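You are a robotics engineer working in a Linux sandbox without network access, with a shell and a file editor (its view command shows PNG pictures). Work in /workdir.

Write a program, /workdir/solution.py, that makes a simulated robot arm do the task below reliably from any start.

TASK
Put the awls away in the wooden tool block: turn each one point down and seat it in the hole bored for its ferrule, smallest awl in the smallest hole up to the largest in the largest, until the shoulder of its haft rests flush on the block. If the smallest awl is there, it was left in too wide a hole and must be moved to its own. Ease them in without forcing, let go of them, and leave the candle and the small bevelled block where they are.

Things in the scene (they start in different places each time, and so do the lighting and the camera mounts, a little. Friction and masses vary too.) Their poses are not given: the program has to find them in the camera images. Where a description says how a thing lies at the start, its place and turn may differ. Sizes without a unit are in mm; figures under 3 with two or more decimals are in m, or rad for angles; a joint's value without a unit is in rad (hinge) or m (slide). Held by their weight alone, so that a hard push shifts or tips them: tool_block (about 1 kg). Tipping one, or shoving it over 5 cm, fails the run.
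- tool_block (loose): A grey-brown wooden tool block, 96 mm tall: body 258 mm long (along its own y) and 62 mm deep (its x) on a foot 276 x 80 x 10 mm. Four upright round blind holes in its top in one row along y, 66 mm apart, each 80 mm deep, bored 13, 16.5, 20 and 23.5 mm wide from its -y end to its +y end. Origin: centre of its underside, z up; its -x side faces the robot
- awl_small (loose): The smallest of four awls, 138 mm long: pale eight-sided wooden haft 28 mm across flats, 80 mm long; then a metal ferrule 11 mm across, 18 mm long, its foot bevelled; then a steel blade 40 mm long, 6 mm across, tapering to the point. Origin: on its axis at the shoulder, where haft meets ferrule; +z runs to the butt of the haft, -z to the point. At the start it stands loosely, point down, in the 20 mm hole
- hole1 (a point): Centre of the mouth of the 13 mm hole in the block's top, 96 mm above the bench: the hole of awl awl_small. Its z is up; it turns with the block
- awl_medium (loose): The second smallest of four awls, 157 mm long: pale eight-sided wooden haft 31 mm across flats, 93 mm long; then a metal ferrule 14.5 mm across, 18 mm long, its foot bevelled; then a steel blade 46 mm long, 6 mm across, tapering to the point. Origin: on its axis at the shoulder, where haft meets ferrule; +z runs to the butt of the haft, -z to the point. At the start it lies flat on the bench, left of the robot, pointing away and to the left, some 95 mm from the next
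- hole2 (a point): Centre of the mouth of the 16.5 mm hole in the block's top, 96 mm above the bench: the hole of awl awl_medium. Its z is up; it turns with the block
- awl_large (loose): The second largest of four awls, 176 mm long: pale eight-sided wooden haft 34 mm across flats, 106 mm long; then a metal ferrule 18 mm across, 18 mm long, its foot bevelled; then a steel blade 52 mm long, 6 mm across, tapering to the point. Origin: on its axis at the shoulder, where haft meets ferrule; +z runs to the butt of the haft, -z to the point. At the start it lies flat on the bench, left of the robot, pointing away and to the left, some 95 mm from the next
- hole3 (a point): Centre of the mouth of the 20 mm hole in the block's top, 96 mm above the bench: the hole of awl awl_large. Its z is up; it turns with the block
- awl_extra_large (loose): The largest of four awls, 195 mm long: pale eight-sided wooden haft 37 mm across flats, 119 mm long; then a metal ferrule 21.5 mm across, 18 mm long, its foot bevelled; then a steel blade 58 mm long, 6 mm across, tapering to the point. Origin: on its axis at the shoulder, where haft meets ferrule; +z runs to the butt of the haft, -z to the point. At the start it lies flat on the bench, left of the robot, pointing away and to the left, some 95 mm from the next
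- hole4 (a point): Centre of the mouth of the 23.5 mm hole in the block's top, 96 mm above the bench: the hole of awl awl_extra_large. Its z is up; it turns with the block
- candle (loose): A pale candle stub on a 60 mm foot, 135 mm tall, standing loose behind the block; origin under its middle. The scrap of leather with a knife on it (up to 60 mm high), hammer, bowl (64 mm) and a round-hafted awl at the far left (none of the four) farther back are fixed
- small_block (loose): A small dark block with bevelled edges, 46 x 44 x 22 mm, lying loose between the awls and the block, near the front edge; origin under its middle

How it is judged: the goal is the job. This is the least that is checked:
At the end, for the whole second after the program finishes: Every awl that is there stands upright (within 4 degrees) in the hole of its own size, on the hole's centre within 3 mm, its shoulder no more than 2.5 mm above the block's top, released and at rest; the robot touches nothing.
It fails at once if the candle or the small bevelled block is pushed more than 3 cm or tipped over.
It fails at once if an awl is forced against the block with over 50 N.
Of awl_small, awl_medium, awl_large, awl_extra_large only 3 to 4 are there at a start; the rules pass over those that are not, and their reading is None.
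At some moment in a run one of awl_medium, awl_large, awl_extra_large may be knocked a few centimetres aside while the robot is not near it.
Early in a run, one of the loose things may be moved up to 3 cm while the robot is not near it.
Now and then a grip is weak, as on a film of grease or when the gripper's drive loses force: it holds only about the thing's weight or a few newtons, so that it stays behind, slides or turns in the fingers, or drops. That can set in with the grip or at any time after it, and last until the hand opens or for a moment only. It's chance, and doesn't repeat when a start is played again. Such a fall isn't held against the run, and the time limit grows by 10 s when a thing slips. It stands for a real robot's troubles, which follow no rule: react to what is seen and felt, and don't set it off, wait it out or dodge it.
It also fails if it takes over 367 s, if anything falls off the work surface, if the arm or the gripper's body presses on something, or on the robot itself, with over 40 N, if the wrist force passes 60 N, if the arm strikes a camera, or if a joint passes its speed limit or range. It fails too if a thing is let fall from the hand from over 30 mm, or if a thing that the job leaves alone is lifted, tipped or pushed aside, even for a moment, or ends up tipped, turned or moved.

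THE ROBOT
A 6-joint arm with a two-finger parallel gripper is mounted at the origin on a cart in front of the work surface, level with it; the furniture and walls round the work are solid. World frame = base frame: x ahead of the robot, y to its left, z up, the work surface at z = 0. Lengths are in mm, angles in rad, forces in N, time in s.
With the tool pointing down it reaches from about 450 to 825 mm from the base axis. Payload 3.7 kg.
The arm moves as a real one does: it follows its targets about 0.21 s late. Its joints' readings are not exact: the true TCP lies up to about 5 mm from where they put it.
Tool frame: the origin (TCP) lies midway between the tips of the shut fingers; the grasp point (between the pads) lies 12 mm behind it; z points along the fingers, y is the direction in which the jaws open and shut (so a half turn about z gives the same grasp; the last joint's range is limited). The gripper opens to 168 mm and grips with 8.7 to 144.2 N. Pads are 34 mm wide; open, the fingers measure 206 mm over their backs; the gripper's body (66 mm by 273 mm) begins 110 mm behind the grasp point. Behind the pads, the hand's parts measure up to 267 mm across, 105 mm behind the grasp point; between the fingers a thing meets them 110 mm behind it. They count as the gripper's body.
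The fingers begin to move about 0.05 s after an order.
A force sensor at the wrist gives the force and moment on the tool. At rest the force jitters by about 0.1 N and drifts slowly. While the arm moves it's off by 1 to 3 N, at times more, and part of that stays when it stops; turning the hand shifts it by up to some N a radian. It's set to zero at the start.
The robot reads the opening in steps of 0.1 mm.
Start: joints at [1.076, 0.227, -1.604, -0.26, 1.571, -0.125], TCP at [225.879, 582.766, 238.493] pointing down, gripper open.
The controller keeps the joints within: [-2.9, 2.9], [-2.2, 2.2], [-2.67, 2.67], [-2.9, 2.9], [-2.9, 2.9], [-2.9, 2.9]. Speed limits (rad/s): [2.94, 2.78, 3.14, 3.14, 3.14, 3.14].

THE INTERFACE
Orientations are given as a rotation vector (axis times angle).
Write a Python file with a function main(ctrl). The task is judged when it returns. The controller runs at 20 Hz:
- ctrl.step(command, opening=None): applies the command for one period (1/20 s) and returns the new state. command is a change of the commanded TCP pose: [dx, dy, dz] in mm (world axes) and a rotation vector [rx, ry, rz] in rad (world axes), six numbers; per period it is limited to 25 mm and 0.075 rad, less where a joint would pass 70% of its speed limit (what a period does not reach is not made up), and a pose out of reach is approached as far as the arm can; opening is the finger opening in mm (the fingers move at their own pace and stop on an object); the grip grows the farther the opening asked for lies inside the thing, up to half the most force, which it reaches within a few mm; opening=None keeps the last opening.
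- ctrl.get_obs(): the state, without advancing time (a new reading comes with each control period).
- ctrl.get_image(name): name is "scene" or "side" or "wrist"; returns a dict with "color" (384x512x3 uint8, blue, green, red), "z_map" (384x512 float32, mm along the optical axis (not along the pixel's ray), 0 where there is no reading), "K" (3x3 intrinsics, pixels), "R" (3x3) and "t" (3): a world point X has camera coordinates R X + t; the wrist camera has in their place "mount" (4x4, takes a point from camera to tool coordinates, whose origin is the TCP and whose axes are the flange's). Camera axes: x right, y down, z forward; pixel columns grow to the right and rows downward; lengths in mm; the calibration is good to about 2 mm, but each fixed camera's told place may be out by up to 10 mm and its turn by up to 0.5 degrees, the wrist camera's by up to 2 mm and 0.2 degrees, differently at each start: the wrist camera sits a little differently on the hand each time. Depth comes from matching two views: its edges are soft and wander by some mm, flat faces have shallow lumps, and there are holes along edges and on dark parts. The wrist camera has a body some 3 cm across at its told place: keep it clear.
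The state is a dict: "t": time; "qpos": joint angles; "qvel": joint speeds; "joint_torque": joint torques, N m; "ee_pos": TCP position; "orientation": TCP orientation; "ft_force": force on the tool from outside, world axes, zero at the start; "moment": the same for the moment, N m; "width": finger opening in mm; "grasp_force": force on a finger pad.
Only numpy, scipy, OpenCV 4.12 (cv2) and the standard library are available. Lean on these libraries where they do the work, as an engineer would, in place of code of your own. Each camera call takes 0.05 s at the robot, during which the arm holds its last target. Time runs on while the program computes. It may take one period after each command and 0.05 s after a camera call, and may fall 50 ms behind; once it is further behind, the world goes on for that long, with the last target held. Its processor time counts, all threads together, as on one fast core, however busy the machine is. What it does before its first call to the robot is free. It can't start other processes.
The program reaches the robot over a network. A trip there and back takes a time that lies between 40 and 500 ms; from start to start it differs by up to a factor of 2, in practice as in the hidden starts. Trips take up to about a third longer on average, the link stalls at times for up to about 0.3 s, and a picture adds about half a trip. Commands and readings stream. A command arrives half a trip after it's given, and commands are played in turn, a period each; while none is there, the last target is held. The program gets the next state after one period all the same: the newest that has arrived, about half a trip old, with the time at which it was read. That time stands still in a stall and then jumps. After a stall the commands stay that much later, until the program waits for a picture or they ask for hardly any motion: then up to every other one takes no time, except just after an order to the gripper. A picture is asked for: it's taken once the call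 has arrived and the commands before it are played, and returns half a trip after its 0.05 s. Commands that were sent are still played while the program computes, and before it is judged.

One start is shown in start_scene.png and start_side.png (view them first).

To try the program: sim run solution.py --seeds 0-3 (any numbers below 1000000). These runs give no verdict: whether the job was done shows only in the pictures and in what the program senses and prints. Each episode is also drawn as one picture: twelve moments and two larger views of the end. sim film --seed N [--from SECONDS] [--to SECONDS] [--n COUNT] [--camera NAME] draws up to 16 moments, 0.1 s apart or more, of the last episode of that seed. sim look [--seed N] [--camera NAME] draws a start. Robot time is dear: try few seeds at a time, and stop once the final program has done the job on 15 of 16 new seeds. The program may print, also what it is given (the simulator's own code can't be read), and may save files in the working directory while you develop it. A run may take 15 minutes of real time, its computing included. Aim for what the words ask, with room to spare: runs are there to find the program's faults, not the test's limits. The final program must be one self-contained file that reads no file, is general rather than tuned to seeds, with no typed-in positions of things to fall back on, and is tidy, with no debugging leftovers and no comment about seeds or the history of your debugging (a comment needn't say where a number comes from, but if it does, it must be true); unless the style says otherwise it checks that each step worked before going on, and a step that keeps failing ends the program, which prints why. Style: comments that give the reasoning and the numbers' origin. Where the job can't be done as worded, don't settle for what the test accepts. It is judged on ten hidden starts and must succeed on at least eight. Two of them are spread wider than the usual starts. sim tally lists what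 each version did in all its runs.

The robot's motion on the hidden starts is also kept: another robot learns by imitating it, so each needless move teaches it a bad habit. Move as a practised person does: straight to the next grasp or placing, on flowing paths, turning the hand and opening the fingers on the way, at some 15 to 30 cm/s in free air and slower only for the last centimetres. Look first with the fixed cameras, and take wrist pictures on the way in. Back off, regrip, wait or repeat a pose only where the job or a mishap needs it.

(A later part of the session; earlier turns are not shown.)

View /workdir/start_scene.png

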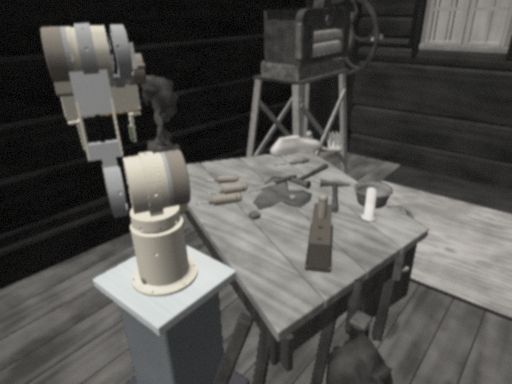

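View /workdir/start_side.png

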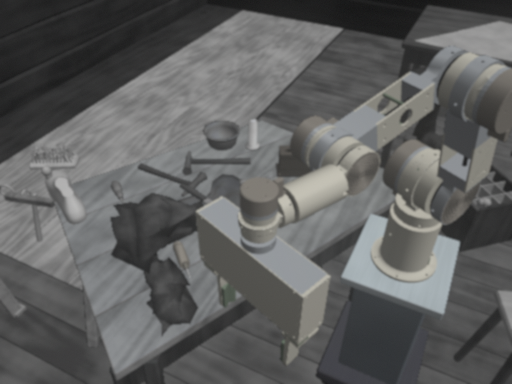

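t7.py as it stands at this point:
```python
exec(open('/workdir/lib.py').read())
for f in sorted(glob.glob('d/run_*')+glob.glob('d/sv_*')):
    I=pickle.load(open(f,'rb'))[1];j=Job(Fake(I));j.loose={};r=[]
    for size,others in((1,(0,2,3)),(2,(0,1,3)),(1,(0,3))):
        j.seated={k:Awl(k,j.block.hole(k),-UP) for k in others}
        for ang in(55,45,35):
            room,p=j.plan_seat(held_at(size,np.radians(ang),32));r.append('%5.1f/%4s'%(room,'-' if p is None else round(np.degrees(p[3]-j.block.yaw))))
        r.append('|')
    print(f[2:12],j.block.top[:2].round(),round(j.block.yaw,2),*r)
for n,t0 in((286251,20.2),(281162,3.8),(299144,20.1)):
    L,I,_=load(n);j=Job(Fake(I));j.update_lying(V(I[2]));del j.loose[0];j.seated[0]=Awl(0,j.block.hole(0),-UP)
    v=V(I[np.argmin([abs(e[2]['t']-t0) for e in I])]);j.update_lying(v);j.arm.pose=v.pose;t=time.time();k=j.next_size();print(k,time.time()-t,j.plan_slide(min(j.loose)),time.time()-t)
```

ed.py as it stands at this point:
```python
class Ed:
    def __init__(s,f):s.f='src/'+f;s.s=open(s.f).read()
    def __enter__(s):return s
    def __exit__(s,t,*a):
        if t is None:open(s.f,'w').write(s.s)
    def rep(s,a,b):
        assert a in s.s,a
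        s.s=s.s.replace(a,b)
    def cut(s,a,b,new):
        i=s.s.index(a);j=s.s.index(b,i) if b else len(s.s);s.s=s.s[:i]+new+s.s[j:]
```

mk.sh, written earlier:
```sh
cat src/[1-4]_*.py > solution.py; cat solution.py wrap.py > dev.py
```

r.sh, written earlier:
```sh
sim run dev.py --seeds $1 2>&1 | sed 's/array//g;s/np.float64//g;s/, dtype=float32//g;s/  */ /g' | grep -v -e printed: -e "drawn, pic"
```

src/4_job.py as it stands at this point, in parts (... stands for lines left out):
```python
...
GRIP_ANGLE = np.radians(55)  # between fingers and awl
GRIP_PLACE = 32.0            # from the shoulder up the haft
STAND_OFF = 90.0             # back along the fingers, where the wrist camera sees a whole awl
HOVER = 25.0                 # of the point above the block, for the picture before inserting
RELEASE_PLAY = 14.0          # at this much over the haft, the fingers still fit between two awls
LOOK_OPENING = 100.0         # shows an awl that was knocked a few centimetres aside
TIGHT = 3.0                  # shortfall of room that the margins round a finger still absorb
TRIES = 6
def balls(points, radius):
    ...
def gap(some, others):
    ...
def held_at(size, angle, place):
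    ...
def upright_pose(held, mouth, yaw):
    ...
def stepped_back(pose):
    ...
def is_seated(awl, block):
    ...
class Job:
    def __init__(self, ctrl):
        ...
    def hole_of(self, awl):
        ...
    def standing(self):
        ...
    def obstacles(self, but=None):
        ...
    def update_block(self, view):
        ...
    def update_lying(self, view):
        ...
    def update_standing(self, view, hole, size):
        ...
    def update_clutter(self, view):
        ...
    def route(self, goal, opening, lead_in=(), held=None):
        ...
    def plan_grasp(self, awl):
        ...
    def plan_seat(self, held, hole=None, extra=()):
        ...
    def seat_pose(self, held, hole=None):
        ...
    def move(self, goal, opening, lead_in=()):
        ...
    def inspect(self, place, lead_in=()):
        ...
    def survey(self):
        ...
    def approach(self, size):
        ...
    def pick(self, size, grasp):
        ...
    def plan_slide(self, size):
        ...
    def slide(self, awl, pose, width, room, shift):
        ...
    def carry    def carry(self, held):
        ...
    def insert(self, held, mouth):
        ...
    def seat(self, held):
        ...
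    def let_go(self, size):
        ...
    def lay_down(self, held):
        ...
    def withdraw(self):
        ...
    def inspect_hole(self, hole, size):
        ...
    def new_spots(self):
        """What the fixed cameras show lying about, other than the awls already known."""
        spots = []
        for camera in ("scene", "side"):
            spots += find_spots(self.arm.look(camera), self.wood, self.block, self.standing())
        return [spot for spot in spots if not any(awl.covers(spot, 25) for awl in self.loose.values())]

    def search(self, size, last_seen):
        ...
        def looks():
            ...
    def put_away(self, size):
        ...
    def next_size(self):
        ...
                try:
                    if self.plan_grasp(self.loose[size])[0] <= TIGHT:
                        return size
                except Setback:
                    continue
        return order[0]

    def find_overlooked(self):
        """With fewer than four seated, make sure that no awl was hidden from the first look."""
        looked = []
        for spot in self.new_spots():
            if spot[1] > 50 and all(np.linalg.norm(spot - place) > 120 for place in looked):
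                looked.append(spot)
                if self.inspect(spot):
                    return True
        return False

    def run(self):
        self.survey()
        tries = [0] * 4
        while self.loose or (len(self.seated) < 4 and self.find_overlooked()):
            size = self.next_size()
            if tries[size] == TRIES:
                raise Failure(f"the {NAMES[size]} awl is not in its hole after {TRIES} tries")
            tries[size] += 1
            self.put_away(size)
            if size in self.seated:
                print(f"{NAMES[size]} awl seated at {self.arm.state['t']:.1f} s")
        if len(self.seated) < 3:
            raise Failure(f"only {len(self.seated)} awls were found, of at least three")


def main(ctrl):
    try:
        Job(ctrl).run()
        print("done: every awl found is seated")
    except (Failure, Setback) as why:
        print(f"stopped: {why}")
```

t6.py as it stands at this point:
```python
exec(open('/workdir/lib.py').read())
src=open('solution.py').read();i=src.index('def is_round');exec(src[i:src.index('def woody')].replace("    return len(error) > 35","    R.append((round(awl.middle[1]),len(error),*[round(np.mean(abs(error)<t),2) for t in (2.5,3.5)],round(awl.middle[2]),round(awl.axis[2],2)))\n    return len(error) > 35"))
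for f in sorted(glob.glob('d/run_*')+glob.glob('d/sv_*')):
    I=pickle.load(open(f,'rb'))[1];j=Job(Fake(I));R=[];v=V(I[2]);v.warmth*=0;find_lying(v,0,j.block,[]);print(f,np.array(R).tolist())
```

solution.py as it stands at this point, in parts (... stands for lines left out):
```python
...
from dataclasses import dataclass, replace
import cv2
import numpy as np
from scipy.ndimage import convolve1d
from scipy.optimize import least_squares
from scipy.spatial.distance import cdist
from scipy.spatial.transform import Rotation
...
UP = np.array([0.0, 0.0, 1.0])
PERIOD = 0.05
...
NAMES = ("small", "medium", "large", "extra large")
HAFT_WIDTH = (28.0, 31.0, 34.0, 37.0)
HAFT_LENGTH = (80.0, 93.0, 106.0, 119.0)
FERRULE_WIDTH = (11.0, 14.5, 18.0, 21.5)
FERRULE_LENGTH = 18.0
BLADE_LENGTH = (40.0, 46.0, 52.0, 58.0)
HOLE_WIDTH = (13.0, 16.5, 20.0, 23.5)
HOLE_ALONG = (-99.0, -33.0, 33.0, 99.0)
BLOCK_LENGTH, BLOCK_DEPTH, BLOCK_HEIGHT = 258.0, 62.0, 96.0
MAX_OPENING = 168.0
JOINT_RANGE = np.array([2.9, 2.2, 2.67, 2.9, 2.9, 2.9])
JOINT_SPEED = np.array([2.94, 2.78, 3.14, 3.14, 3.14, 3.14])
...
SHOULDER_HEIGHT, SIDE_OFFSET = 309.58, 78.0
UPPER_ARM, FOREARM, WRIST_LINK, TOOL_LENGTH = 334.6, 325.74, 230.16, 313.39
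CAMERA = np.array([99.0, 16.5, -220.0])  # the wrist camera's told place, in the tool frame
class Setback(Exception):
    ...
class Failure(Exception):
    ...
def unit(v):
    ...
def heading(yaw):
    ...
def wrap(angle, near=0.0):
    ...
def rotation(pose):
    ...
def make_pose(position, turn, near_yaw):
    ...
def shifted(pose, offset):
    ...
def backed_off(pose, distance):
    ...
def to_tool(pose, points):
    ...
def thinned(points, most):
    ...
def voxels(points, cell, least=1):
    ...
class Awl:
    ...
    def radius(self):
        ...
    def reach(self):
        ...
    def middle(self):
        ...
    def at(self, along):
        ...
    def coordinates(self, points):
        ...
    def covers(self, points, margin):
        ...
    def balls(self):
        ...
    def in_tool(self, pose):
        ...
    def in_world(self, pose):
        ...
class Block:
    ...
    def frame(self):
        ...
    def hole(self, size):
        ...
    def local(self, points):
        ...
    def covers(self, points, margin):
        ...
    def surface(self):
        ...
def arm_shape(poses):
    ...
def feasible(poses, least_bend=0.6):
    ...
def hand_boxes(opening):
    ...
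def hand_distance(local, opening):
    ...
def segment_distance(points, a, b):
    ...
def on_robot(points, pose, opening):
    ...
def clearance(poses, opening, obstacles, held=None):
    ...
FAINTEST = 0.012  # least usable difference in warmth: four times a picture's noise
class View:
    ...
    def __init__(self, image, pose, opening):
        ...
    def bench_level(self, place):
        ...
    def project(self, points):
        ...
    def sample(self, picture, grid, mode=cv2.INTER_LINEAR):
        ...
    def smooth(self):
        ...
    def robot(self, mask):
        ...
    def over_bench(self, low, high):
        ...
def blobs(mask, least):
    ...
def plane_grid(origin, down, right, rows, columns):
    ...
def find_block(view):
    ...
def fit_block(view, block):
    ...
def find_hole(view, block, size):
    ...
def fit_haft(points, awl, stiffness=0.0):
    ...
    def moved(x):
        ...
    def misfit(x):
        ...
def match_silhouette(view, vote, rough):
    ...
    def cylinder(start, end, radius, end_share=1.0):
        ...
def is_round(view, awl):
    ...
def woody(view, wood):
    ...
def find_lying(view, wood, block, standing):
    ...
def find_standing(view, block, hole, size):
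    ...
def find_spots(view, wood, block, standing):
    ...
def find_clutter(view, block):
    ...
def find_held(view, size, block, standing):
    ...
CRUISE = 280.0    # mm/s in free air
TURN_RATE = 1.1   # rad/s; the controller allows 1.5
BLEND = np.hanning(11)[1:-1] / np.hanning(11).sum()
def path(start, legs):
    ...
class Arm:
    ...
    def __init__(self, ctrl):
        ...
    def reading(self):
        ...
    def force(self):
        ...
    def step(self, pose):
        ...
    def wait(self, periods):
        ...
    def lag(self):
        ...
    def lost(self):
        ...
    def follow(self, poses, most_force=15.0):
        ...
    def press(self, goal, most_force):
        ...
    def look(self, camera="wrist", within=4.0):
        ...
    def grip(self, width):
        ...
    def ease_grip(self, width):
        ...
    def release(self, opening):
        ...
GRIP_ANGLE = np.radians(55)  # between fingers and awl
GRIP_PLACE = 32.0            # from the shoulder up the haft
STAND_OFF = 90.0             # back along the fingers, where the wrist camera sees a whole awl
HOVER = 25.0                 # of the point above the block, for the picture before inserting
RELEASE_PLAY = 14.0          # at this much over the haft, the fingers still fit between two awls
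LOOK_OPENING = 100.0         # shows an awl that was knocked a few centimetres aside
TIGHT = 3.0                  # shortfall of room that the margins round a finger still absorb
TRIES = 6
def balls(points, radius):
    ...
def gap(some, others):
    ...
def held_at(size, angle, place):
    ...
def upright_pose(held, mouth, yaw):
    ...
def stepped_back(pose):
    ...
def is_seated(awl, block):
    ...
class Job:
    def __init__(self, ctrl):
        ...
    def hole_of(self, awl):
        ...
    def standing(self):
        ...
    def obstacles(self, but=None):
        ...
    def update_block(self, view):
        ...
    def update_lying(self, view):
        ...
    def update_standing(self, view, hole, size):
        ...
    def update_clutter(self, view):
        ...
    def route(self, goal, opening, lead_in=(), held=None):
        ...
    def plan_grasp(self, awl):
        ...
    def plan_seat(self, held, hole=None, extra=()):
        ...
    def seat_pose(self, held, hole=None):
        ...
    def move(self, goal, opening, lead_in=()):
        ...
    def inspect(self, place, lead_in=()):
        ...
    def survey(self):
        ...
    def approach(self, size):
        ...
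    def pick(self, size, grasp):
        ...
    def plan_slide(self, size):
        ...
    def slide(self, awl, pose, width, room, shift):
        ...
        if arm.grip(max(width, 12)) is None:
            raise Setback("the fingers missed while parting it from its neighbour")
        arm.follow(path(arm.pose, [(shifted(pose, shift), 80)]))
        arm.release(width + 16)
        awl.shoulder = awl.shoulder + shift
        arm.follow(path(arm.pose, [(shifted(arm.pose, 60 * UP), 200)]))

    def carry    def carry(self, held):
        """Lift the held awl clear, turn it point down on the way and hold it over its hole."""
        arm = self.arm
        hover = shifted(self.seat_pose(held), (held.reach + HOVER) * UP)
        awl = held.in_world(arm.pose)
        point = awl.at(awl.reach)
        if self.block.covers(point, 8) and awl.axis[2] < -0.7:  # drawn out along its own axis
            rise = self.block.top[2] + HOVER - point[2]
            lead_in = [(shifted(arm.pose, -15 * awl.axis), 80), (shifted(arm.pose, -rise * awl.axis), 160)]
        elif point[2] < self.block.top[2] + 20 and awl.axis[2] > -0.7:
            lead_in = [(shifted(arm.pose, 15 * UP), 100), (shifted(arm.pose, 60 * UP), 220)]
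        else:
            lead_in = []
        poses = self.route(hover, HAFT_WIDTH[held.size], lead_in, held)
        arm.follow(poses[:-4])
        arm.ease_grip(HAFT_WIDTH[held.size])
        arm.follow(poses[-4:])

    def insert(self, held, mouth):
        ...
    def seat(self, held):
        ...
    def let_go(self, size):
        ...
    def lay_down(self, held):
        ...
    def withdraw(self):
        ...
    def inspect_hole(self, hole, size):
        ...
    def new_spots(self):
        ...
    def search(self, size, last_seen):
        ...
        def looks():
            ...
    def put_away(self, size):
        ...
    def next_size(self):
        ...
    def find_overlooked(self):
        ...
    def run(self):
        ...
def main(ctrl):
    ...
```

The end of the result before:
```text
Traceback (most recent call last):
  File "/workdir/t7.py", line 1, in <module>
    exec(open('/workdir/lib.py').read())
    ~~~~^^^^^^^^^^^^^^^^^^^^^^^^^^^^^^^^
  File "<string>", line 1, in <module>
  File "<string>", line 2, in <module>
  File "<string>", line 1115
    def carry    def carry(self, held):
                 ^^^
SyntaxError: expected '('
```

```bash
cd /workdir; sed -i 's/    def carry    def carry/    def carry/' src/4_job.py; sh mk.sh; wc -l src/*; grep -o "def [a-z_]*" solution.py | sort | uniq -d; python3 t7.py
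```

```text
  273 src/1_head.py
  361 src/2_see.py
  144 src/3_move.py
  560 src/4_job.py
 1338 total
def __init__
def balls
def covers
run_281162 [ 410. -314.] 0.62 -15.5/-140 -15.5/-140   2.8/ -75 | -13.5/  50 -13.5/  50   2.0/ -90 | -15.5/-140 -15.5/-140   6.1/ -75 |
run_286251 [ 504. -246.] 0.77 -16.9/  50 -15.5/-140   2.8/-110 | -13.5/  50 -13.5/  50   0.6/-110 | -16.9/  50 -15.5/-140   4.1/-110 |
run_294650 [ 477. -255.] 0.96 -21.6/-180 -21.0/-180 -14.3/-140 | -13.5/  50 -13.5/  50 -13.5/  50 | -21.6/-180 -17.6/   0   1.2/   0 |
run_299144 [ 471. -296.] 0.7 -16.9/  50 -15.5/-140   2.8/-110 | -13.5/  50 -13.5/  50  -0.3/  75 | -16.9/  50 -15.5/-140   4.1/-110 |
run_299660 [ 429. -312.] 0.44 -15.5/-140 -15.5/-140   2.8/ -75 | -13.5/  50  -0.3/  75   0.6/-110 | -15.5/-140 -15.5/-140   6.1/ -75 |
run_299966 [ 391. -222.] 1.17 -16.9/ -50   2.8/ -75   2.8/ -75 | -13.5/ -50   1.0/-110   2.0/ -90 | -16.9/ -50   6.7/ -75   6.1/ -75 |
run_302211 [ 506. -396.] 0.38   2.8/  75   2.8/  75   2.8/  75 |   2.0/  90   2.0/  90   2.0/  90 |   7.1/  75   6.7/  75   6.1/  75 |
run_303337 [ 527. -369.] 0.62   2.8/  75   2.8/  75   2.8/  75 |  -0.3/  75   2.0/  90   2.0/  90 |   7.1/  75   6.7/  75   6.1/  75 |
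run_314747 [ 401. -156.] 1.28 -16.9/ -50   2.8/ -75   2.8/ -75 | -13.5/ -50   2.0/ -90   2.0/ -90 | -16.9/ -50   6.7/ -75   6.1/ -75 |
sv_285188. [ 452. -280.] 0.76 -21.6/-180 -15.5/-140   2.8/-110 | -13.5/  50 -13.5/  50   0.6/-110 | -21.6/-180 -15.5/-140   4.1/-110 |
sv_288607. [ 445. -239.] 0.78 -15.5/-140 -15.5/-140   2.8/ -75 | -13.5/  50 -13.5/  50   2.0/ -90 | -15.5/-140 -15.5/-140   6.1/ -75 |
sv_289161. [ 453. -300.] 0.97 -21.6/-180 -21.0/-180 -14.3/-140 | -23.2/-180 -18.5/-140 -13.5/  50 | -21.6/-180 -17.6/   0   1.2/   0 |
sv_291930. [ 493. -274.] 0.96 -21.6/-180 -17.5/  50 -14.3/-140 | -13.5/  50 -13.5/  50 -13.5/  50 | -21.6/-180 -17.5/  50   1.2/   0 |
sv_299144. [ 471. -296.] 0.7 -16.9/  50 -15.5/-140   2.8/-110 | -13.5/  50 -13.5/  50  -0.3/  75 | -16.9/  50 -15.5/-140   4.1/-110 |
sv_299707. [ 499. -326.] 0.88 -16.9/  50 -17.5/  50 -14.3/-140 | -13.5/  50 -13.5/  50  -0.3/  75 | -16.9/  50 -17.5/  50   1.2/   0 |
sv_299966. [ 391. -222.] 1.17 -16.9/ -50   2.8/ -75   2.8/ -75 | -13.5/ -50   1.0/-110   2.0/ -90 | -16.9/ -50   6.7/ -75   6.1/ -75 |
sv_303337. [ 527. -369.] 0.62   2.8/  75   2.8/  75   2.8/  75 |  -0.3/  75   2.0/  90   2.0/  90 |   7.1/  75   6.7/  75   6.1/  75 |
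sv_304887. [ 500. -268.] 0.78 -16.9/  50 -15.5/-140 -14.3/-140 | -13.5/  50 -13.5/  50  -0.3/  75 | -16.9/  50 -15.5/-140   1.2/   0 |
sv_314747. [ 401. -156.] 1.28 -16.9/ -50   2.8/ -75   2.8/ -75 | -13.5/ -50   2.0/ -90   2.0/ -90 | -16.9/ -50   6.7/ -75   6.1/ -75 |
1 0.07284140586853027 (Awl(size=3, shoulder=array([527.31, 271.63,  19.64]), axis=array([-0.68,  0.73,  0.  ])), array([603.26, 190.68,  12.64,   2.32,   0.1 ,   0.  ]), 37.0, np.float64(11.282476440429686), array([25.53, 23.95, -0.  ])) 0.0832211971282959
1 0.07819485664367676 (Awl(size=1, shoulder=array([531.99, 427.67,  18.29]), axis=array([-0.92,  0.38,  0.  ])), array([610.61, 395.36,  11.29,   2.75,   0.1 ,   0.  ]), 31.0, np.float64(8.238431762695313), array([13.3 , 32.37, -0.  ])) 0.08785295486450195
2 0.061466217041015625 (Awl(size=2, shoulder=array([572.19, 366.45,  20.89]), axis=array([-0.59,  0.81,  0.  ])), array([548.74, 398.86,  13.89,   2.2 ,   0.1 ,   0.  ]), 5.0, np.float64(21.367169982910156), array([28.35, 20.52, -0.  ])) 0.07114791870117188
```

```bash
cd /workdir; python3 - <<'E'
from ed import Ed
with Ed('4_job.py') as e:
    e.rep("awl.covers(spot, 25)","awl.covers(spot, 35)")
    e.cut("    def find_overlooked","def main",'''    def find_overlooked(self):
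        """Ask the fixed cameras whether an awl was hidden from the first look."""
        looked = []
        for spot in self.new_spots():
            if spot[1] > 50 and all(np.linalg.norm(spot - place) > 120 for place in looked):
                looked.append(spot)
                self.inspect(spot)
        return bool(self.loose)

    def run(self):
        self.survey()
        tries, skipped = [0] * 4, set()
        while self.loose or (len(self.seated) < 4 and self.find_overlooked()):
            # There is hardly room to fill a gap in the row later, so make sure before leaving one.
            missing = set(range(1, min(self.loose))) - set(self.seated) - skipped
            if missing:
                skipped |= missing
                self.find_overlooked()
            size = self.next_size()
            if tries[size] == TRIES:
                raise Failure(f"the {NAMES[size]} awl is not in its hole after {TRIES} tries")
            tries[size] += 1
            self.put_away(size)
            if size in self.seated:
                print(f"{NAMES[size]} awl seated at {self.arm.state['t']:.1f} s")
        if len(self.seated) < 3:
            raise Failure(f"only {len(self.seated)} awls were found, of at least three")


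''')
E
sh mk.sh; sh r.sh 26; sh r.sh 19; sh r.sh 4
```

```text
seed 26: ran (23.17 s, 0.28 s of it while the program computed)
 peaks (forces smoothed over 0.04 s; joint_speed as a share of its limit): {'wrist_N': 2.68, 'joint_speed': 0.38}
 3.8 inspect (([535.85, 405.64, 17.51]), {1, 2})
 7.3 approach (0, (0.0, ([ 446.64, -310.51, 130.27, 0.58, -0.96, 0. ]), 50.0))
 9.2 pick (([26.15, 0. , 19.28]), ([0.82, 0. , 0.57]), 28.2)
 small awl: it slipped from the fingers
 12.5 inspect_hole (1, 0)
 13.3 new_spots [([ 436.95, -298. , 125.98])]
 15.5 inspect (([ 436.95, -298. , 125.98]), set())
 16.8 inspect (([ 415.25, -332.77, 213.37]), set())
 20.8 inspect_hole (2, 0)
 small awl: there is no clear way to move
 small awl: there is no clear way to move
 small awl: there is no clear way to move
 small awl: there is no clear way to move
 small awl: there is no clear way to move
 stopped: the small awl is not in its hole after 6 tries
 d/run_281162.pkl
1 run
seed 19: ran (68.69 s, 0.71 s of it while the program computed)
 peaks (forces smoothed over 0.04 s; joint_speed as a share of its limit): {'wrist_N': 13.56, 'joint_speed': 0.55}
 4.0 inspect (([575.39, 262.42, 8.63]), {1, 2, 3})
 6.8 approach (0, (0.0, ([ 535.24, -241.55, 130.65, 0.72, -0.79, 0. ]), 50.0))
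 8.6 pick (([22.48, 0. , 23.76]), ([0.71, 0. , 0.71]), 27.6)
 15.6 insert (([23.33, -0.06, 23.94]), ([0.71, 0.01, 0.71]), ([ 438.97, -331.79, 98.4 ]), 'left', (0.6), ([ 0.24, -0.27, 0.03]), 13)
 check [-0.43 -2.01 -0.17] [-0. 0.01 -1. ]
 small awl seated at 17.1 s
 20.2 approach (1, ((24.02865444946289), ([527.5 , 217.5 , 15.05, 2.22, 0.61, 0. ]), 43.0))
 20.2 plan_slide (Awl(size=3, shoulder=([527.31, 271.64, 19.65]), axis=([-0.68, 0.73, -0. ])), ([603.24, 190.67, 12.65, 2.32, 0.1 , 0. ]), 37.0, (11.319639221191405), ([25.53, 23.94, -0. ]))
 26.4 approach (1, (0.0, ([512.63, 236.58, 16.08, 2.22, 0.61, 0. ]), 53.0))
 28.1 pick (([26.77, -0. , 18.08]), ([ 0.82, -0. , 0.57]), 30.5)
 36.2 insert (([26.32, -0.61, 18.06]), ([ 0.82, -0.01, 0.58]), ([ 487.68, -287.63, 97.6 ]), 'left', (1.2), ([-0.08, 0.35, 0.2 ]), 21)
 check [-0.14 -3.81 -0.19] [ 0.02 -0.01 -1. ]
 medium awl seated at 37.7 s
 41.2 approach (2, (0.0, ([650.96, 295.32, 16.36, 2.37, 0.61, 0. ]), 56.0))
 43.0 pick (([27.76, -0. , 16.56]), ([ 0.82, -0. , 0.57]), 33.6)
 51.2 insert (([28. , -0.55, 16.13]), ([ 0.82, -0.01, 0.58]), ([ 537.66, -243.42, 97.68]), 'left', (1.2), ([-0.74, -0.03, -0.02]), 21)
 check [-1.96 -5.57 -1.35] [ 0.02 0. -1. ]
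 large awl seated at 52.9 s
 55.8 approach (3, (0.0, ([574.2 , 271.48, 15.72, 2.31, 0.61, 0. ]), 59.0))
 57.6 pick (([28.54, -0. , 15.69]), ([ 0.82, -0. , 0.57]), 36.6)
 65.7 insert (([28.55, -0.24, 14.67]), ([ 0.82, -0. , 0.57]), ([ 586.13, -199.73, 96.82]), 'left', (1.5), ([-0.19, 1.3 , 0.78]), 22)
 check [-3.49 -6.06 -0.86] [ 0.01 -0. -1. ]
 extra large awl seated at 67.2 s
 done: every awl found is seated
 d/run_286251.pkl
1 run
seed 4: ran (54.8 s, 0.76 s of it while the program computed)
 peaks (forces smoothed over 0.04 s; joint_speed as a share of its limit): {'wrist_N': 8.56, 'joint_speed': 0.42}
 3.6 inspect (([545.15, 312.56, 20.81]), {2, 3})
 6.6 approach (0, (0.0, ([ 512.39, -281.15, 130.01, 0.66, -0.79, 0. ]), 50.0))
 8.4 pick (([22.52, 0. , 23.72]), ([0.71, 0. , 0.71]), 28.2)
 14.7 insert (([22.36, 1.52, 23.01]), ([0.72, 0.01, 0.7 ]), ([ 408.45, -363.46, 98.49]), 'left', (1.3), ([ 0.22, -0.05, 0.13]), 49)
 check [-0.87 -1.15 0.58] [-0.01 0.01 -1. ]
 small awl seated at 16.1 s
 16.6 new_spots []
 20.1 approach (2, ((15.159340732574464), ([586.81, 346.58, 12.66, 2.2 , 0.28, 0. ]), 46.0))
 20.1 plan_slide (Awl(size=2, shoulder=([572.72, 366.02, 20.97]), axis=([-0.59, 0.81, 0. ])), ([549.25, 398.41, 13.97, 2.2 , 0.1 , 0. ]), 5.0, (21.107198364257812), ([28.34, 20.54, -0. ]))
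 26.4 approach (2, (0.0, ([618.91, 360.34, 17.69, 2.19, 0.61, 0. ]), 56.0))
 28.2 pick (([27.57, -0. , 16.74]), ([ 0.82, -0. , 0.57]), 33.6)
 36.7 insert (([26.45, 1.48, 15.9 ]), ([0.82, 0.01, 0.57]), ([ 513.3 , -282.24, 97.78]), 'left', (1.2), ([-0.03, 0.17, 0.12]), 22)
 check [-3.66 -6.02 -1.6 ] [ 0. 0. -1.]
 large awl seated at 38.2 s
 41.3 approach (3, (0.0, ([510.46, 333.28, 17.03, 2.57, 0.61, 0. ]), 59.0))
 43.0 pick (([28.66, -0. , 15.44]), ([ 0.82, -0. , 0.57]), 36.6)
 51.5 insert (([28.24, 1.98, 15.04]), ([0.82, 0.02, 0.58]), ([ 565.2 , -241.88, 97.48]), 'left', (1.5), ([0.11, 0.1 , 0.21]), 23)
 check [-4.9 -4.83 -1.46] [ 0.01 0. -1. ]
 extra large awl seated at 52.8 s
 53.4 new_spots []
 done: every awl found is seated
 d/run_299144.pkl
1 run
```

```bash
cd /workdir; python3 - <<'E'
exec(open('/workdir/lib.py').read())
L,I,_=load(281162);trace(L,9,11.5,2)
T=[cv2.convertScaleAbs(e[1]['color'],alpha=1.3) for e in I[3:]];print([(e[0],round(e[2]['t'],1)) for e in I])
while len(T)<8:T.append(T[0]*0)
cv2.imwrite('d/v.png',np.vstack([np.hstack(T[:4]),np.hstack(T[4:8])]))
j=Job(Fake(I));j.update_block(V(I[3]));j.loose={};print(j.block)
for e in I[4:]:
    if e[0]=='wrist':v=V(e);print([find_standing(v,j.block,h,0) for h in range(4)],find_lying(v,j.wood,j.block,[]))
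E
sim film --seed 26 --from 9.3 --to 11.6 --n 12 --camera side
```

View /workdir/d/v.png

```text
9.07 cmd [ 446.6 -310.5  130.3] ee [ 447.2 -309.9  130.7] F [-0.1 -0.1  0.4] M [ 1.13 -1.82  0.03] w 29.3 g 23 op 16.0
9.17 cmd [ 446.6 -310.5  130.3] ee [ 447.2 -309.9  130.7] F [-0.1  0.   0.1] M [ 1.24 -1.88 -0.01] w 28.2 g 72 op 16.0
9.24 cmd [ 446.6 -310.5  130.7] ee [ 447.1 -310.   130.7] F [-0.2 -0.1  0.1] M [ 1.22 -1.9  -0.  ] w 28.2 g 72 op 16.0
9.36 cmd [ 446.6 -310.5  133.2] ee [ 447.  -310.1  130.8] F [-0.2 -0.2 -0.1] M [ 1.24 -1.89 -0.03] w 28.0 g 2 op 16.0
9.47 cmd [ 446.6 -310.5  139.4] ee [ 446.9 -310.1  130.8] F [-0.2 -0.2  0.1] M [ 1.24 -1.9  -0.01] w 28.0 g 1 op 16.0
9.57 cmd [ 446.6 -310.5  149.8] ee [ 446.9 -310.1  130.8] F [-0.1 -0.1 -0. ] M [ 1.24 -1.89 -0.01] w 28.0 g 1 op 16.0
9.65 cmd [ 446.6 -310.6  163.6] ee [ 446.9 -310.1  131. ] F [-0.  -0.1 -0.1] M [ 1.25 -1.93  0.  ] w 28.0 g 1 op 16.0
9.75 cmd [ 446.5 -310.6  179.3] ee [ 446.2 -309.9  132.1] F [-0.7 -0.1 -0.6] M [ 1.27 -1.97 -0.01] w 28.0 g 1 op 16.0
9.86 cmd [ 445.8 -311.1  194.8] ee [ 446.1 -309.8  136.9] F [-0.5 -0.1 -0.9] M [ 1.31 -1.98 -0.03] w 28.0 g 1 op 16.0
9.97 cmd [ 440.3 -314.8  207. ] ee [ 446.5 -310.   147.3] F [ 0.1  0.5 -1.6] M [ 1.3  -1.96 -0.03] w 28.0 g 1 op 16.0
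10.03 cmd [ 426.3 -324.1  213.4] ee [ 446.7 -310.1  154.3] F [ 0.   0.1 -0.5] M [ 1.28 -1.94 -0.02] w 28.0 g 1 op 16.0
10.18 cmd [ 405.4 -338.1  215.1] ee [ 447.1 -310.3  174.4] F [ 0.8 -0.7  0.4] M [ 1.24 -1.9   0.  ] w 26.3 g 0 op 16.0
10.26 cmd [ 382.3 -353.6  215.1] ee [ 446.7 -310.9  186.7] F [0.6 0.1 0.1] M [ 1.23 -1.88  0.  ] w 17.8 g 0 op 16.0
10.38 cmd [ 360.5 -368.2  215.1] ee [ 441.8 -314.8  202. ] F [ 2.  -0.4  1.4] M [ 1.22 -1.88 -0.02] w 16.1 g 0 op 16.0
10.47 cmd [ 347.5 -376.9  215.1] ee [ 431.9 -321.4  209.1] F [2.2 0.1 2.3] M [ 1.26 -1.91 -0.03] w 16.1 g 0 op 16.0
10.57 cmd [ 344.8 -378.7  215.1] ee [ 415.3 -332.8  213.4] F [0.6 0.7 0.7] M [ 1.25 -1.91  0.  ] w 16.1 g 0 op 16.0
10.67 cmd [ 344.8 -378.7  215.1] ee [ 396.4 -345.7  215.6] F [0.2 1.1 0.6] M [ 1.23 -1.88 -0.01] w 16.1 g 0 op 51.0
10.76 cmd [ 345.1 -378.6  215.2] ee [ 376.9 -358.7  217. ] F [-2.5 -1.6 -1.1] M [ 1.16 -1.81  0.  ] w 16.1 g 0 op 100.0
10.86 cmd [ 348.5 -376.3  216.3] ee [ 359.5 -369.8  218.1] F [-1.2 -1.  -0.6] M [ 1.13 -1.74 -0.  ] w 16.1 g 0 op 100.0
10.95 cmd [ 359.9 -368.8  219.7] ee [ 350.4 -375.4  218.6] F [-2.9 -1.4  0.5] M [ 1.14 -1.73 -0.02] w 22.3 g 0 op 100.0
11.05 cmd [ 379.1 -356.2  225.5] ee [ 347.1 -377.6  217.7] F [-0.5 -0.4  0.2] M [ 1.17 -1.81  0.  ] w 36.6 g 0 op 100.0
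11.12 cmd [ 401.5 -341.4  232.3] ee [ 346.5 -377.6  216.5] F [-0.1  0.2 -0.3] M [ 1.25 -1.89 -0.04] w 48.2 g 0 op 100.0
11.26 cmd [ 422.5 -327.6  238.6] ee [ 347.8 -376.5  216.3] F [-1.7 -0.7 -1.1] M [ 1.21 -1.87  0.  ] w 69.1 g 0 op 100.0
11.35 cmd [ 437.2 -317.9  243.1] ee [ 354.  -372.1  218.1] F [-2.4 -1.8 -1.4] M [ 1.2  -1.81 -0.03] w 83.4 g 0 op 100.0
11.46 cmd [ 443.5 -313.8  245. ] ee [ 369.4 -362.6  223.1] F [-1.9 -2.3 -2.3] M [ 1.17 -1.8   0.01] w 97.4 g 0 op 100.0
[('scene', 0.3), ('side', 0.7), ('wrist', 3.8), ('wrist', 7.3), ('wrist', 12.5), ('scene', 12.9), ('side', 13.3), ('wrist', 15.5), ('wrist', 16.8), ('wrist', 20.8)]
Block(top=array([ 418.95, -329.97,   99.64]), yaw=np.float64(0.5824698723828825))
[None, None, Awl(size=0, shoulder=array([ 446.92, -313.63,  101.05]), axis=array([ 0.,  0., -1.])), None] []
[None, None, Awl(size=0, shoulder=array([ 449.37, -382.49,  164.41]), axis=array([ 0.05, -1.  , -0.02])), None] []
[None, None, Awl(size=0, shoulder=array([ 441.85, -383.03,  158.36]), axis=array([-0.06, -0.99, -0.1 ])), None] []
[None, None, Awl(size=0, shoulder=array([ 447.43, -312.66,  101.59]), axis=array([ 0., -0., -1.])), None] []
picture: /workdir/pics/part_0_26.png
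```

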